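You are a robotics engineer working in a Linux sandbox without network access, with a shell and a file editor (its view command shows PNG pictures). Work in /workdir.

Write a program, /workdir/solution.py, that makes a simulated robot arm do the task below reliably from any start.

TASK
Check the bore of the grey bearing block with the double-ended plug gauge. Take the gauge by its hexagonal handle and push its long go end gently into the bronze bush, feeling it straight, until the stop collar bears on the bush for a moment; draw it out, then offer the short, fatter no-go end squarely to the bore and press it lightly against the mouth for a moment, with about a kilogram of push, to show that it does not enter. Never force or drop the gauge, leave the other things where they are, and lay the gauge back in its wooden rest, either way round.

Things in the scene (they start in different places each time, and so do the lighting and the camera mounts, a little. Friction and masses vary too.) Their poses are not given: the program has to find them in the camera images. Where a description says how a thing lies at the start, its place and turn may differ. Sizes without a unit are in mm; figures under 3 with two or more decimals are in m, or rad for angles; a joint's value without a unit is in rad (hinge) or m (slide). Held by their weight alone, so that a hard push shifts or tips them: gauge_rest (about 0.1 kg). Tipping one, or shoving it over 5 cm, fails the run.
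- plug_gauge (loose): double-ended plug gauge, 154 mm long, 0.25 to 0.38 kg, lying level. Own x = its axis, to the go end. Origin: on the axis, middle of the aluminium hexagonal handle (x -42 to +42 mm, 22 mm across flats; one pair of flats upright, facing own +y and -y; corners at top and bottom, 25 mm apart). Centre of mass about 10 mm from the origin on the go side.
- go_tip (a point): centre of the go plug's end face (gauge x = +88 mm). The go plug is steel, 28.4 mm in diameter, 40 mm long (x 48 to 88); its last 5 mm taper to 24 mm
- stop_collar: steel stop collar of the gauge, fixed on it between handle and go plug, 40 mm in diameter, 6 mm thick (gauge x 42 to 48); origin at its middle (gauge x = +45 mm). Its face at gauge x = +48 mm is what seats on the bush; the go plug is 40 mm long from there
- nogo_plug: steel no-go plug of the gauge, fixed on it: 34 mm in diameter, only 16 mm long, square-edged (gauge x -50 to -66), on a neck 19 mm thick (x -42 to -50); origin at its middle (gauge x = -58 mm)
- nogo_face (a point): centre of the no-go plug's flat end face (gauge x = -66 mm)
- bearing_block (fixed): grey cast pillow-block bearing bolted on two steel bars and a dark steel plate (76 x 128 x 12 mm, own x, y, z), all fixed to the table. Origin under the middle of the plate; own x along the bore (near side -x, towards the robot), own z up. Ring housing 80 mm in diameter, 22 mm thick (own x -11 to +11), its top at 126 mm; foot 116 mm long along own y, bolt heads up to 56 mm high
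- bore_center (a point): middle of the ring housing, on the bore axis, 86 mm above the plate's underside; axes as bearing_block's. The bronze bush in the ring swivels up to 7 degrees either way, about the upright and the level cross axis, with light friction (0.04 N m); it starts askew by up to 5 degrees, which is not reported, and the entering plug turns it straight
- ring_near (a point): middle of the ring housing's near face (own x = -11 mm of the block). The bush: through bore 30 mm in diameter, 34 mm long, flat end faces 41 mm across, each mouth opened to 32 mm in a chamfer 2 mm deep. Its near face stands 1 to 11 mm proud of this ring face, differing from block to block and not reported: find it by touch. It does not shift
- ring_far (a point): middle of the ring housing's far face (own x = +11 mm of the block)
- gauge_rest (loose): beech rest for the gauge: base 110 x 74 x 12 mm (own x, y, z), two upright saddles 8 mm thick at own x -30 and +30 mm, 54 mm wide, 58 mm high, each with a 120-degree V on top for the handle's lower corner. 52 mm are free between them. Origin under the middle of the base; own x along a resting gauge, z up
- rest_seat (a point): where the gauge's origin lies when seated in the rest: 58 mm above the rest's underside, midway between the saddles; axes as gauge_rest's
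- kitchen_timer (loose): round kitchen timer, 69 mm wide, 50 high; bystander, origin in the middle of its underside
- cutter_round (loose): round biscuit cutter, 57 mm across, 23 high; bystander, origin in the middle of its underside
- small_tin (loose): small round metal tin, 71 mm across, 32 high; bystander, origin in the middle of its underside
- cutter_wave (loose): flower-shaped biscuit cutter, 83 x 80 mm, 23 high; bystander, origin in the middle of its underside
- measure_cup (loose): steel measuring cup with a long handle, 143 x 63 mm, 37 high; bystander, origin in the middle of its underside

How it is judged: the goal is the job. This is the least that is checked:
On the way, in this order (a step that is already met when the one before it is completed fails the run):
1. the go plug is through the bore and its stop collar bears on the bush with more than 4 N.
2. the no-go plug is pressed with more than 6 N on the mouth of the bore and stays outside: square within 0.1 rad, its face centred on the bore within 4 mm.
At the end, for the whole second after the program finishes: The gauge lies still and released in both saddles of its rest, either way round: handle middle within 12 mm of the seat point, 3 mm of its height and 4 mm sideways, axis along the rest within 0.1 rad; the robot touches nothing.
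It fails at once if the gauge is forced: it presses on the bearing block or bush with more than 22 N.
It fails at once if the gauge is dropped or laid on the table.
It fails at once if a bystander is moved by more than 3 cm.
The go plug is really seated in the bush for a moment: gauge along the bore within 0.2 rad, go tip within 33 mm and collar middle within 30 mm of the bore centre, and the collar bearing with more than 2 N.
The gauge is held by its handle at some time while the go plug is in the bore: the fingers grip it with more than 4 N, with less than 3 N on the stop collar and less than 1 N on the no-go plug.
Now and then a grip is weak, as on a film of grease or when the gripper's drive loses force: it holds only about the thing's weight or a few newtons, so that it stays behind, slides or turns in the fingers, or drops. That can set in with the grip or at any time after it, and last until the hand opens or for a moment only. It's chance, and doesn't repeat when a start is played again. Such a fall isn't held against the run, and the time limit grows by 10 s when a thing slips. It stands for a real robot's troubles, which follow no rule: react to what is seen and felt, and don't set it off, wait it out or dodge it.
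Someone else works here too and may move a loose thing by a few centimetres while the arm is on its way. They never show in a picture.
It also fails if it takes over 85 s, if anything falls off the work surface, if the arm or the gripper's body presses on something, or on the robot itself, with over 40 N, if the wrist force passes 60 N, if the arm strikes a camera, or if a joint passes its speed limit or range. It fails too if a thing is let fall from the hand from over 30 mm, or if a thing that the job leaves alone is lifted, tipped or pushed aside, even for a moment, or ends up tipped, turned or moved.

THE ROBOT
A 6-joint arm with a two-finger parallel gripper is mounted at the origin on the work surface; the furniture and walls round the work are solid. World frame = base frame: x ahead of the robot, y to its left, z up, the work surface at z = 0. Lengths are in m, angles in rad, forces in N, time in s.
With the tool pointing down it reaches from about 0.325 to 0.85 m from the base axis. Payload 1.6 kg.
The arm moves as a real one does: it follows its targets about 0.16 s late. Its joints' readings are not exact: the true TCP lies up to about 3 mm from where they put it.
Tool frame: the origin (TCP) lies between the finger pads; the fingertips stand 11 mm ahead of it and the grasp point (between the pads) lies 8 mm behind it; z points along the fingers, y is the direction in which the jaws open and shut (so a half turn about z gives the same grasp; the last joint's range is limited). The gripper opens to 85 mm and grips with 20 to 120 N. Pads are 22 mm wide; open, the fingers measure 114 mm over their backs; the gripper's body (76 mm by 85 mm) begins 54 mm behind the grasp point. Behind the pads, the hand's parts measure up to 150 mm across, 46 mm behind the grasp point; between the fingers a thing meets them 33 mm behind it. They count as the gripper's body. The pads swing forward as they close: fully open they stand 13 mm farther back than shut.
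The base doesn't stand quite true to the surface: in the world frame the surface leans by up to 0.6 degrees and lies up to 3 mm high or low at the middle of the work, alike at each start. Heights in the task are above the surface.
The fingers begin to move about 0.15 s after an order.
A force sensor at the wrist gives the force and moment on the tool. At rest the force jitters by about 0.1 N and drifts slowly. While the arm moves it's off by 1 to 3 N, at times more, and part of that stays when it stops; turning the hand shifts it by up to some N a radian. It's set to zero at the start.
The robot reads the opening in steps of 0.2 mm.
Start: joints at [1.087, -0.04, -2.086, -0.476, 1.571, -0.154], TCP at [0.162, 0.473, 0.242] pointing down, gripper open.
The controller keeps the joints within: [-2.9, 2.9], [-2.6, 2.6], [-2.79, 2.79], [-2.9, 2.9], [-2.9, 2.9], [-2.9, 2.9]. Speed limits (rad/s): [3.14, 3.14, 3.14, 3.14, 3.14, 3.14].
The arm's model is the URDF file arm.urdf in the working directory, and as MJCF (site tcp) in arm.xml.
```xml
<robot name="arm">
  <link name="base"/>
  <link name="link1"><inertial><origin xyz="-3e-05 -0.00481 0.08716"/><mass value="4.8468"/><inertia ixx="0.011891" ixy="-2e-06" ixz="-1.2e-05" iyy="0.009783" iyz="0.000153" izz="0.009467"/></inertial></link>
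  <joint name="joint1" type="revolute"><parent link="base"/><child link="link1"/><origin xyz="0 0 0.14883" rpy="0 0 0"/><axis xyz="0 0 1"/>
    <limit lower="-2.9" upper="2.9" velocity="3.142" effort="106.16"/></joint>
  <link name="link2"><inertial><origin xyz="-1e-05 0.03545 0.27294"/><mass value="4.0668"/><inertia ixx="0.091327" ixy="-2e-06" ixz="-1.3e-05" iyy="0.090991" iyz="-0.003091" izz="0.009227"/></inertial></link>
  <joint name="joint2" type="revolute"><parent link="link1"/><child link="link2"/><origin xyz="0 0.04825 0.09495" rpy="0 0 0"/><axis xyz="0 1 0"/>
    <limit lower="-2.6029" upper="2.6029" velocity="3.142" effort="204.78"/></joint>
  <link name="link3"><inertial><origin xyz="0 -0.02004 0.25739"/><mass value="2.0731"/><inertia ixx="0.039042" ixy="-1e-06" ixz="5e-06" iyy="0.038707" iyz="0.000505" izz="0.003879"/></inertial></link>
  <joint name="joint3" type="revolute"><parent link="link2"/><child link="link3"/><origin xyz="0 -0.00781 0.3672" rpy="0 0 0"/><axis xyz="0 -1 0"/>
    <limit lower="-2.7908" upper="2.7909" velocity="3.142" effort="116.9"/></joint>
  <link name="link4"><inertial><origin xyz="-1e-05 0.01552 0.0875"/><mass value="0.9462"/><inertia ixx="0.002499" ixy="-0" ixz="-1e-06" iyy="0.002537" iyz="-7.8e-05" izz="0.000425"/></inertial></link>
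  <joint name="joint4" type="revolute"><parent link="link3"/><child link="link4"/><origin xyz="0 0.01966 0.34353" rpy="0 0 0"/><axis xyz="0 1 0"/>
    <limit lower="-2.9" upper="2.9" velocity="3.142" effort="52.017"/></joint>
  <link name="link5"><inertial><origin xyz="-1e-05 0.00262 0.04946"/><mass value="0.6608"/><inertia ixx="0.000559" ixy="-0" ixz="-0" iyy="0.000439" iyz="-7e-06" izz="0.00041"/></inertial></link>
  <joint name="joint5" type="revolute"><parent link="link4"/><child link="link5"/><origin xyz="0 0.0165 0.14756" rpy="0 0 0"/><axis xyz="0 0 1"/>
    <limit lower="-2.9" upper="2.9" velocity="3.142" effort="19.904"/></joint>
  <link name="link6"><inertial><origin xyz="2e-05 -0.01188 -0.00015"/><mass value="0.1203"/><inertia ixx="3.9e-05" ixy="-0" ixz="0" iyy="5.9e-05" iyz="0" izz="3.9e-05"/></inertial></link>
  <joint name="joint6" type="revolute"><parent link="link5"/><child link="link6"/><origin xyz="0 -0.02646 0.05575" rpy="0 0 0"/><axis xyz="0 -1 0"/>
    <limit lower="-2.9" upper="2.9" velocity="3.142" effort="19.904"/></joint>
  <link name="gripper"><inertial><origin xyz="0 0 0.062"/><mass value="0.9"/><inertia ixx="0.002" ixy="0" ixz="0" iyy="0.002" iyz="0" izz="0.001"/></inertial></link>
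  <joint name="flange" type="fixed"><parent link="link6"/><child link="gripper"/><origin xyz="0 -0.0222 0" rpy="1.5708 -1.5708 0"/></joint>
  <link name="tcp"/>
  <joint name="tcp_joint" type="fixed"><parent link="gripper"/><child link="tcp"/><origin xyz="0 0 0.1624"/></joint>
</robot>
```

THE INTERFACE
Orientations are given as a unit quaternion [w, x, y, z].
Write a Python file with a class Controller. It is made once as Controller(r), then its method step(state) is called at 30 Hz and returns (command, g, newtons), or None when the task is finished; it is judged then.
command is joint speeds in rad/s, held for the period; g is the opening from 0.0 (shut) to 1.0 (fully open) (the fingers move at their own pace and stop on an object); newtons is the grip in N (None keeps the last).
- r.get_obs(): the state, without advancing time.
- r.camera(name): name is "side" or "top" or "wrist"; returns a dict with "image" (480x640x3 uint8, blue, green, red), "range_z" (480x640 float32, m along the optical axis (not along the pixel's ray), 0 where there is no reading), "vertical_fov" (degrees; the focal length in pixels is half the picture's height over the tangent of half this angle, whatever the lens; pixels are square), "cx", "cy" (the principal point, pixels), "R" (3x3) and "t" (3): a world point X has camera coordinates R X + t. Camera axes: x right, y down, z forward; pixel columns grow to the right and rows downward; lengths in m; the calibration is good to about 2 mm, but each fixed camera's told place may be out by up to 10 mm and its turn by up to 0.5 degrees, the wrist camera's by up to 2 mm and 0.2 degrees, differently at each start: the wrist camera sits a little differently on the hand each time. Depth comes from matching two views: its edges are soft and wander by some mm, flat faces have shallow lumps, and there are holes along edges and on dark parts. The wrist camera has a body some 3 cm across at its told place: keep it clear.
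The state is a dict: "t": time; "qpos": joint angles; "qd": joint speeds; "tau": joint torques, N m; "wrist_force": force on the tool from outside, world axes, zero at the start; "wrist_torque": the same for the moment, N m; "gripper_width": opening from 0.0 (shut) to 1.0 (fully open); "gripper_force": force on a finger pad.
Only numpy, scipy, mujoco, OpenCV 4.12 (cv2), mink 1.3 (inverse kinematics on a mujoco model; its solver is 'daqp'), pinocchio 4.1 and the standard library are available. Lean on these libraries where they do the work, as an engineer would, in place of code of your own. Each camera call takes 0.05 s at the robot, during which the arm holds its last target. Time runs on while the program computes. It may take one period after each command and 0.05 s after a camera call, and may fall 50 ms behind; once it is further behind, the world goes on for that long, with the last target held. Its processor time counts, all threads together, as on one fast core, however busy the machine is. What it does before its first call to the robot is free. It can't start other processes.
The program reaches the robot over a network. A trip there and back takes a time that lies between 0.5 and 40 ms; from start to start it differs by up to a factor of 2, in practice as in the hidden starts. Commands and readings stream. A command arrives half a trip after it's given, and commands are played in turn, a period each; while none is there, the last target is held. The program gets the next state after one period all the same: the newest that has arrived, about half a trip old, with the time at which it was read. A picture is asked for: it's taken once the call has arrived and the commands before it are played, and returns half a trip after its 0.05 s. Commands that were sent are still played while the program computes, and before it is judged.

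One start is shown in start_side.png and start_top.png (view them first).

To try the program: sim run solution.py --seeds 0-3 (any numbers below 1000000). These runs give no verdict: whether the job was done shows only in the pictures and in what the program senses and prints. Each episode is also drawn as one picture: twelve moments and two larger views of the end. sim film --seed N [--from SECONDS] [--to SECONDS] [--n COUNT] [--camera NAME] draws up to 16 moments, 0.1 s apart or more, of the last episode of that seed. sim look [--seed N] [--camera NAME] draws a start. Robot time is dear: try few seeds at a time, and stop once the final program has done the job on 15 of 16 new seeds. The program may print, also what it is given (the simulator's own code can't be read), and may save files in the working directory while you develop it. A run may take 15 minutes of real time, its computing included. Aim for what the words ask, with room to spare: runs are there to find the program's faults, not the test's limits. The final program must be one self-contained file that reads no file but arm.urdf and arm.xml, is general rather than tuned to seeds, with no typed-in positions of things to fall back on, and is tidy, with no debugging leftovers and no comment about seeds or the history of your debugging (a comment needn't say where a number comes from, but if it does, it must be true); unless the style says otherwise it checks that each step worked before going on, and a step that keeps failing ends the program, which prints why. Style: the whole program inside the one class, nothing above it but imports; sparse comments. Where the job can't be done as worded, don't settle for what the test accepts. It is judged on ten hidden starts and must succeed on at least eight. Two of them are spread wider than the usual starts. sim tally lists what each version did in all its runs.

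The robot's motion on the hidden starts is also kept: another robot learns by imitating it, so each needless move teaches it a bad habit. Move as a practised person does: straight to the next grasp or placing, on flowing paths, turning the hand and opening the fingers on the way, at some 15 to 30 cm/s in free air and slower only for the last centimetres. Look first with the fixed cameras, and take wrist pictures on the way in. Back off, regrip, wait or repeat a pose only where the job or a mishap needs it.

View /workdir/start_side.png

View /workdir/start_top.png

```bash
cd /workdir; ls -la; cat arm.xml; sim --help; sim run --help; nproc
```

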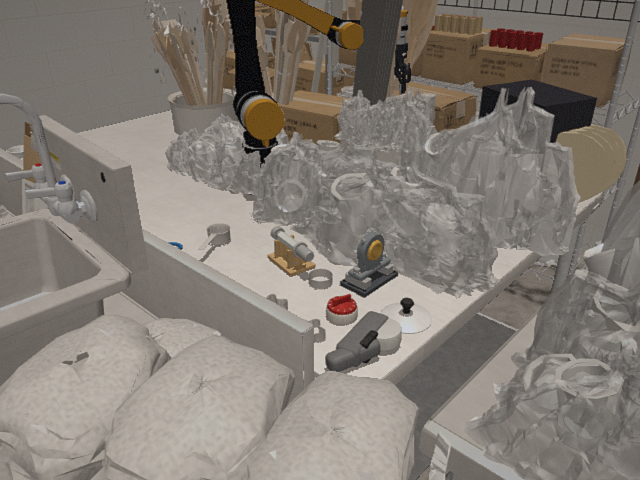

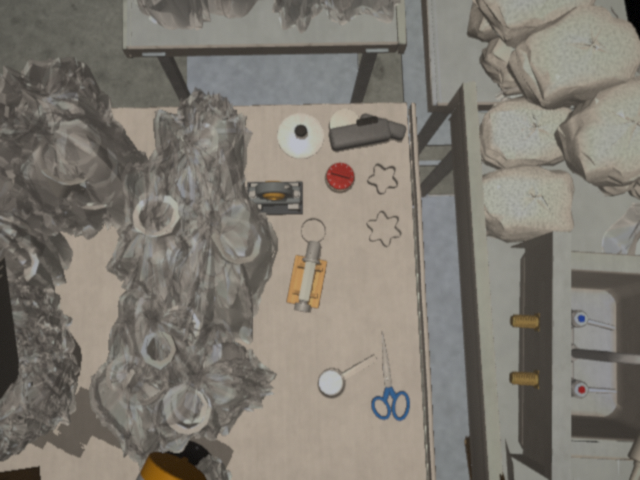

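```text
total 892
drwxr-xr-x  3 agent agent   4096 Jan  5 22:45 .
drwxr-xr-x 23 root  root    4096 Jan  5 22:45 ..
-rw-r--r--  1 agent agent   3058 Jan  1  1970 arm.urdf
-rw-r--r--  1 agent agent   2099 Jan  1  1970 arm.xml
drwxr-xr-x  2 agent agent   4096 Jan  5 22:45 pics
-rw-r--r--  1 agent agent 509623 Jan  1  1970 start_side.png
-rw-r--r--  1 agent agent 380877 Jan  1  1970 start_top.png
<mujoco model="arm">
  <compiler angle="radian" eulerseq="XYZ"/>
  <worldbody>
    <body name="link1" pos="0 0 0.14883" euler="0 0 0">
      <joint name="joint1" axis="0 0 1" range="-2.9 2.9" armature="0.575"/>
      <inertial pos="-3e-05 -0.00481 0.08716" mass="4.8468" fullinertia="0.011891 0.009783 0.009467 -2e-06 -1.2e-05 0.000153"/>
      <body name="link2" pos="0 0.04825 0.09495" euler="0 0 0">
        <joint name="joint2" axis="0 1 0" range="-2.6029 2.6029" armature="0.982"/>
        <inertial pos="-1e-05 0.03545 0.27294" mass="4.0668" fullinertia="0.091327 0.090991 0.009227 -2e-06 -1.3e-05 -0.003091"/>
        <body name="link3" pos="0 -0.00781 0.3672" euler="0 0 0">
          <joint name="joint3" axis="0 -1 0" range="-2.7908 2.7909" armature="0.412"/>
          <inertial pos="0 -0.02004 0.25739" mass="2.0731" fullinertia="0.039042 0.038707 0.003879 -1e-06 5e-06 0.000505"/>
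          <body name="link4" pos="0 0.01966 0.34353" euler="0 0 0">
            <joint name="joint4" axis="0 1 0" range="-2.9 2.9" armature="0.0703"/>
            <inertial pos="-1e-05 0.01552 0.0875" mass="0.9462" fullinertia="0.002499 0.002537 0.000425 -0 -1e-06 -7.8e-05"/>
            <body name="link5" pos="0 0.0165 0.14756" euler="0 0 0">
              <joint name="joint5" axis="0 0 1" range="-2.9 2.9" armature="0.0204"/>
              <inertial pos="-1e-05 0.00262 0.04946" mass="0.6608" fullinertia="0.000559 0.000439 0.00041 -0 -0 -7e-06"/>
              <body name="link6" pos="0 -0.02646 0.05575" euler="0 0 0">
                <joint name="joint6" axis="0 -1 0" range="-2.9 2.9" armature="0.0141"/>
                <inertial pos="2e-05 -0.01188 -0.00015" mass="0.1203" fullinertia="3.9e-05 5.9e-05 3.9e-05 -0 0 0"/>
                <body name="gripper" pos="0 -0.0222 0" euler="1.5708 -1.5708 0">
                  <inertial pos="0 0 0.062" mass="0.9" diaginertia="0.002 0.002 0.001"/>
                  <site name="tcp" pos="0 0 0.1624"/>
                </body>
              </body>
            </body>
          </body>
        </body>
      </body>
    </body>
  </worldbody>
</mujoco>usage: sim [-h] {run,look,film,tally} ...

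positional arguments:
  {run,look,film,tally}

options:
  -h, --help            show this help message and exit
usage: sim run [-h] [--seeds SEEDS] [--film] program

positional arguments:
  program

options:
  -h, --help     show this help message and exit
  --seeds SEEDS
  --film
4
```

```bash
cd /workdir; mkdir -p dev; cat > dev/probe.py <<'E'
import pickle, time, os, glob
class Controller:
    def __init__(s, r):
        s.r=r
    def step(s, st):
        d={n:s.r.camera(n) for n in ('side','top','wrist')}
        d['st']=st
        n=len(glob.glob('/workdir/dev/start_*.pkl'))
        pickle.dump(d,open('/workdir/dev/start_%d_%d.pkl'%(n,os.getpid()),'wb'))
        print(n,os.getpid(),st)
        return None
E
sim run dev/probe.py --seeds 0-7; ls dev pics; sim look --help; sim film --help
```

```text
seed 0: ran (1.47 s)
  peaks (forces smoothed over 0.04 s; joint_speed as a share of its limit): {'wrist_N': 0.02, 'joint_speed': 0.0}
  printed:
    1 917 {'t': 0.0, 'qpos': array([ 1.0860384 , -0.03977678, -2.0886969 , -0.47340919,  1.57069649,
           -0.15381061]), 'qd': array([ 0.00102861, -0.00086797, -0.00234292, -0.00132257, -0.00187924,
           -0.00024352]), 'tau': array([ 1.47002904e-01, -1.99926029e+01,  1.64951728e+01, -4.28323955e+00,
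            2.89510180e-03,  5.57117069e-03]), 'wrist_force': array([0., 0., 0.]), 'wrist_torque': array([-2.77938275e-05, -3.91068032e-04,  2.36561120e-04]), 'gripper_force': 0.0, 'gripper_width': 0.9988992974238876}
seed 1: ran (1.47 s)
  peaks (forces smoothed over 0.04 s; joint_speed as a share of its limit): {'wrist_N': 0.02, 'joint_speed': 0.0}
  printed:
    3 914 {'t': 0.0, 'qpos': array([ 1.08604325, -0.03977234, -2.08870366, -0.47341402,  1.57069786,
           -0.15379779]), 'qd': array([-0.00043025,  0.00016042, -0.00203177, -0.00053236,  0.00218032,
            0.00159723]), 'tau': array([ 1.50020069e-01, -2.00108477e+01,  1.65020590e+01, -4.28117331e+00,
            1.82699036e-02,  1.29624000e-02]), 'wrist_force': array([0., 0., 0.]), 'wrist_torque': array([0.0045327 , 0.00302163, 0.00170797]), 'gripper_force': 0.0, 'gripper_width': 0.9988992974238876}
seed 2: ran (1.47 s)
  peaks (forces smoothed over 0.04 s; joint_speed as a share of its limit): {'wrist_N': 0.02, 'joint_speed': 0.0}
  printed:
    2 915 {'t': 0.0, 'qpos': array([ 1.08604978, -0.03977217, -2.08870055, -0.47340964,  1.57069258,
           -0.15379389]), 'qd': array([-0.00069333, -0.00115673,  0.00111127,  0.0003166 ,  0.0011581 ,
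           -0.00179475]), 'tau': array([ 1.47052886e-01, -2.00231121e+01,  1.64946291e+01, -4.28351692e+00,
            4.15757929e-03, -1.00164619e-02]), 'wrist_force': array([0., 0., 0.]), 'wrist_torque': array([-6.95821009e-05,  6.58502407e-04,  4.96572353e-04]), 'gripper_force': 0.0, 'gripper_width': 0.9988992974238876}
seed 3: ran (1.47 s)
  peaks (forces smoothed over 0.04 s; joint_speed as a share of its limit): {'wrist_N': 0.02, 'joint_speed': 0.0}
  printed:
    0 918 {'t': 0.0, 'qpos': array([ 1.08604508, -0.03977305, -2.08870539, -0.47341019,  1.57070439,
           -0.15380034]), 'qd': array([-1.04075335e-03,  8.42596948e-04,  5.94945816e-07,  7.36548875e-04,
           -5.36948442e-04, -1.29932961e-03]), 'tau': array([ 1.35407857e-01, -2.00437174e+01,  1.64914946e+01, -4.26790749e+00,
            1.07231505e-02, -1.98944554e-03]), 'wrist_force': array([0., 0., 0.]), 'wrist_torque': array([-0.00356834,  0.0005589 ,  0.00272024]), 'gripper_force': 0.0, 'gripper_width': 0.9988992974238876}
seed 4: ran (1.47 s)
  peaks (forces smoothed over 0.04 s; joint_speed as a share of its limit): {'wrist_N': 0.02, 'joint_speed': 0.0}
  printed:
    4 960 {'t': 0.0, 'qpos': array([ 1.0860444 , -0.03977214, -2.08870191, -0.47340631,  1.57069887,
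           -0.15380067]), 'qd': array([-0.0002569 ,  0.0002881 , -0.00083033, -0.00138623, -0.00109389,
            0.0002583 ]), 'tau': array([ 1.44626445e-01, -2.00339073e+01,  1.64914322e+01, -4.27799941e+00,
           -8.28532417e-03, -7.60789825e-03]), 'wrist_force': array([0., 0., 0.]), 'wrist_torque': array([ 0.000633  , -0.00118391,  0.00554014]), 'gripper_force': 0.0, 'gripper_width': 0.9988992974238876}
seed 5: ran (1.47 s)
  peaks (forces smoothed over 0.04 s; joint_speed as a share of its limit): {'wrist_N': 0.02, 'joint_speed': 0.0}
  printed:
    5 963 {'t': 0.0, 'qpos': array([ 1.08604544, -0.03977728, -2.08870318, -0.47341759,  1.57069979,
           -0.15380676]), 'qd': array([ 0.00054692,  0.002015  , -0.00125878, -0.00232748,  0.00053   ,
           -0.00027669]), 'tau': array([ 1.46002678e-01, -2.00594076e+01,  1.64774964e+01, -4.27158661e+00,
           -1.20196019e-02,  6.48335410e-03]), 'wrist_force': array([0., 0., 0.]), 'wrist_torque': array([-0.00533178, -0.00187524, -0.00045487]), 'gripper_force': 0.0, 'gripper_width': 0.9988992974238876}
seed 6: ran (1.47 s)
  peaks (forces smoothed over 0.04 s; joint_speed as a share of its limit): {'wrist_N': 0.02, 'joint_speed': 0.0}
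  printed:
    6 966 {'t': 0.0, 'qpos': array([ 1.08603797, -0.03977807, -2.08870335, -0.47341227,  1.57069097,
           -0.15379473]), 'qd': array([-1.16678902e-03,  1.60740106e-03, -7.48601104e-05, -1.55280235e-03,
           -7.96046892e-04,  4.15690091e-04]), 'tau': array([ 1.40299991e-01, -2.00353758e+01,  1.64937085e+01, -4.26496083e+00,
            1.74731898e-02,  6.22731581e-03]), 'wrist_force': array([0., 0., 0.]), 'wrist_torque': array([ 0.00065947, -0.00356811,  0.00246034]), 'gripper_force': 0.0, 'gripper_width': 0.9988992974238876}
seed 7: ran (1.47 s)
  peaks (forces smoothed over 0.04 s; joint_speed as a share of its limit): {'wrist_N': 0.02, 'joint_speed': 0.0}
  printed:
    7 969 {'t': 0.0, 'qpos': array([ 1.08603974, -0.03977197, -2.08870438, -0.47341945,  1.57069891,
           -0.15380519]), 'qd': array([-0.00086758, -0.00013177, -0.00011881, -0.00025457,  0.0016291 ,
           -0.00146297]), 'tau': array([ 1.44265169e-01, -2.00196891e+01,  1.64824313e+01, -4.25169198e+00,
           -6.50340096e-03, -1.93433578e-02]), 'wrist_force': array([0., 0., 0.]), 'wrist_torque': array([ 0.00420475, -0.0014656 , -0.00388226]), 'gripper_force': 0.0, 'gripper_width': 0.9988992974238876}
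8 run
dev:
probe.py
start_0_918.pkl
start_1_917.pkl
start_2_915.pkl
start_3_914.pkl
start_4_960.pkl
start_5_963.pkl
start_6_966.pkl
start_7_969.pkl

pics:
usage: sim look [-h] [--seed SEED] [--camera CAMERA]

options:
  -h, --help       show this help message and exit
  --seed SEED
  --camera CAMERA
usage: sim film [-h] [--seed SEED] [--from START] [--to STOP] [--n N]
                [--camera CAMERA]

options:
  -h, --help       show this help message and exit
  --seed SEED
  --from START
  --to STOP
  --n N
  --camera CAMERA
```

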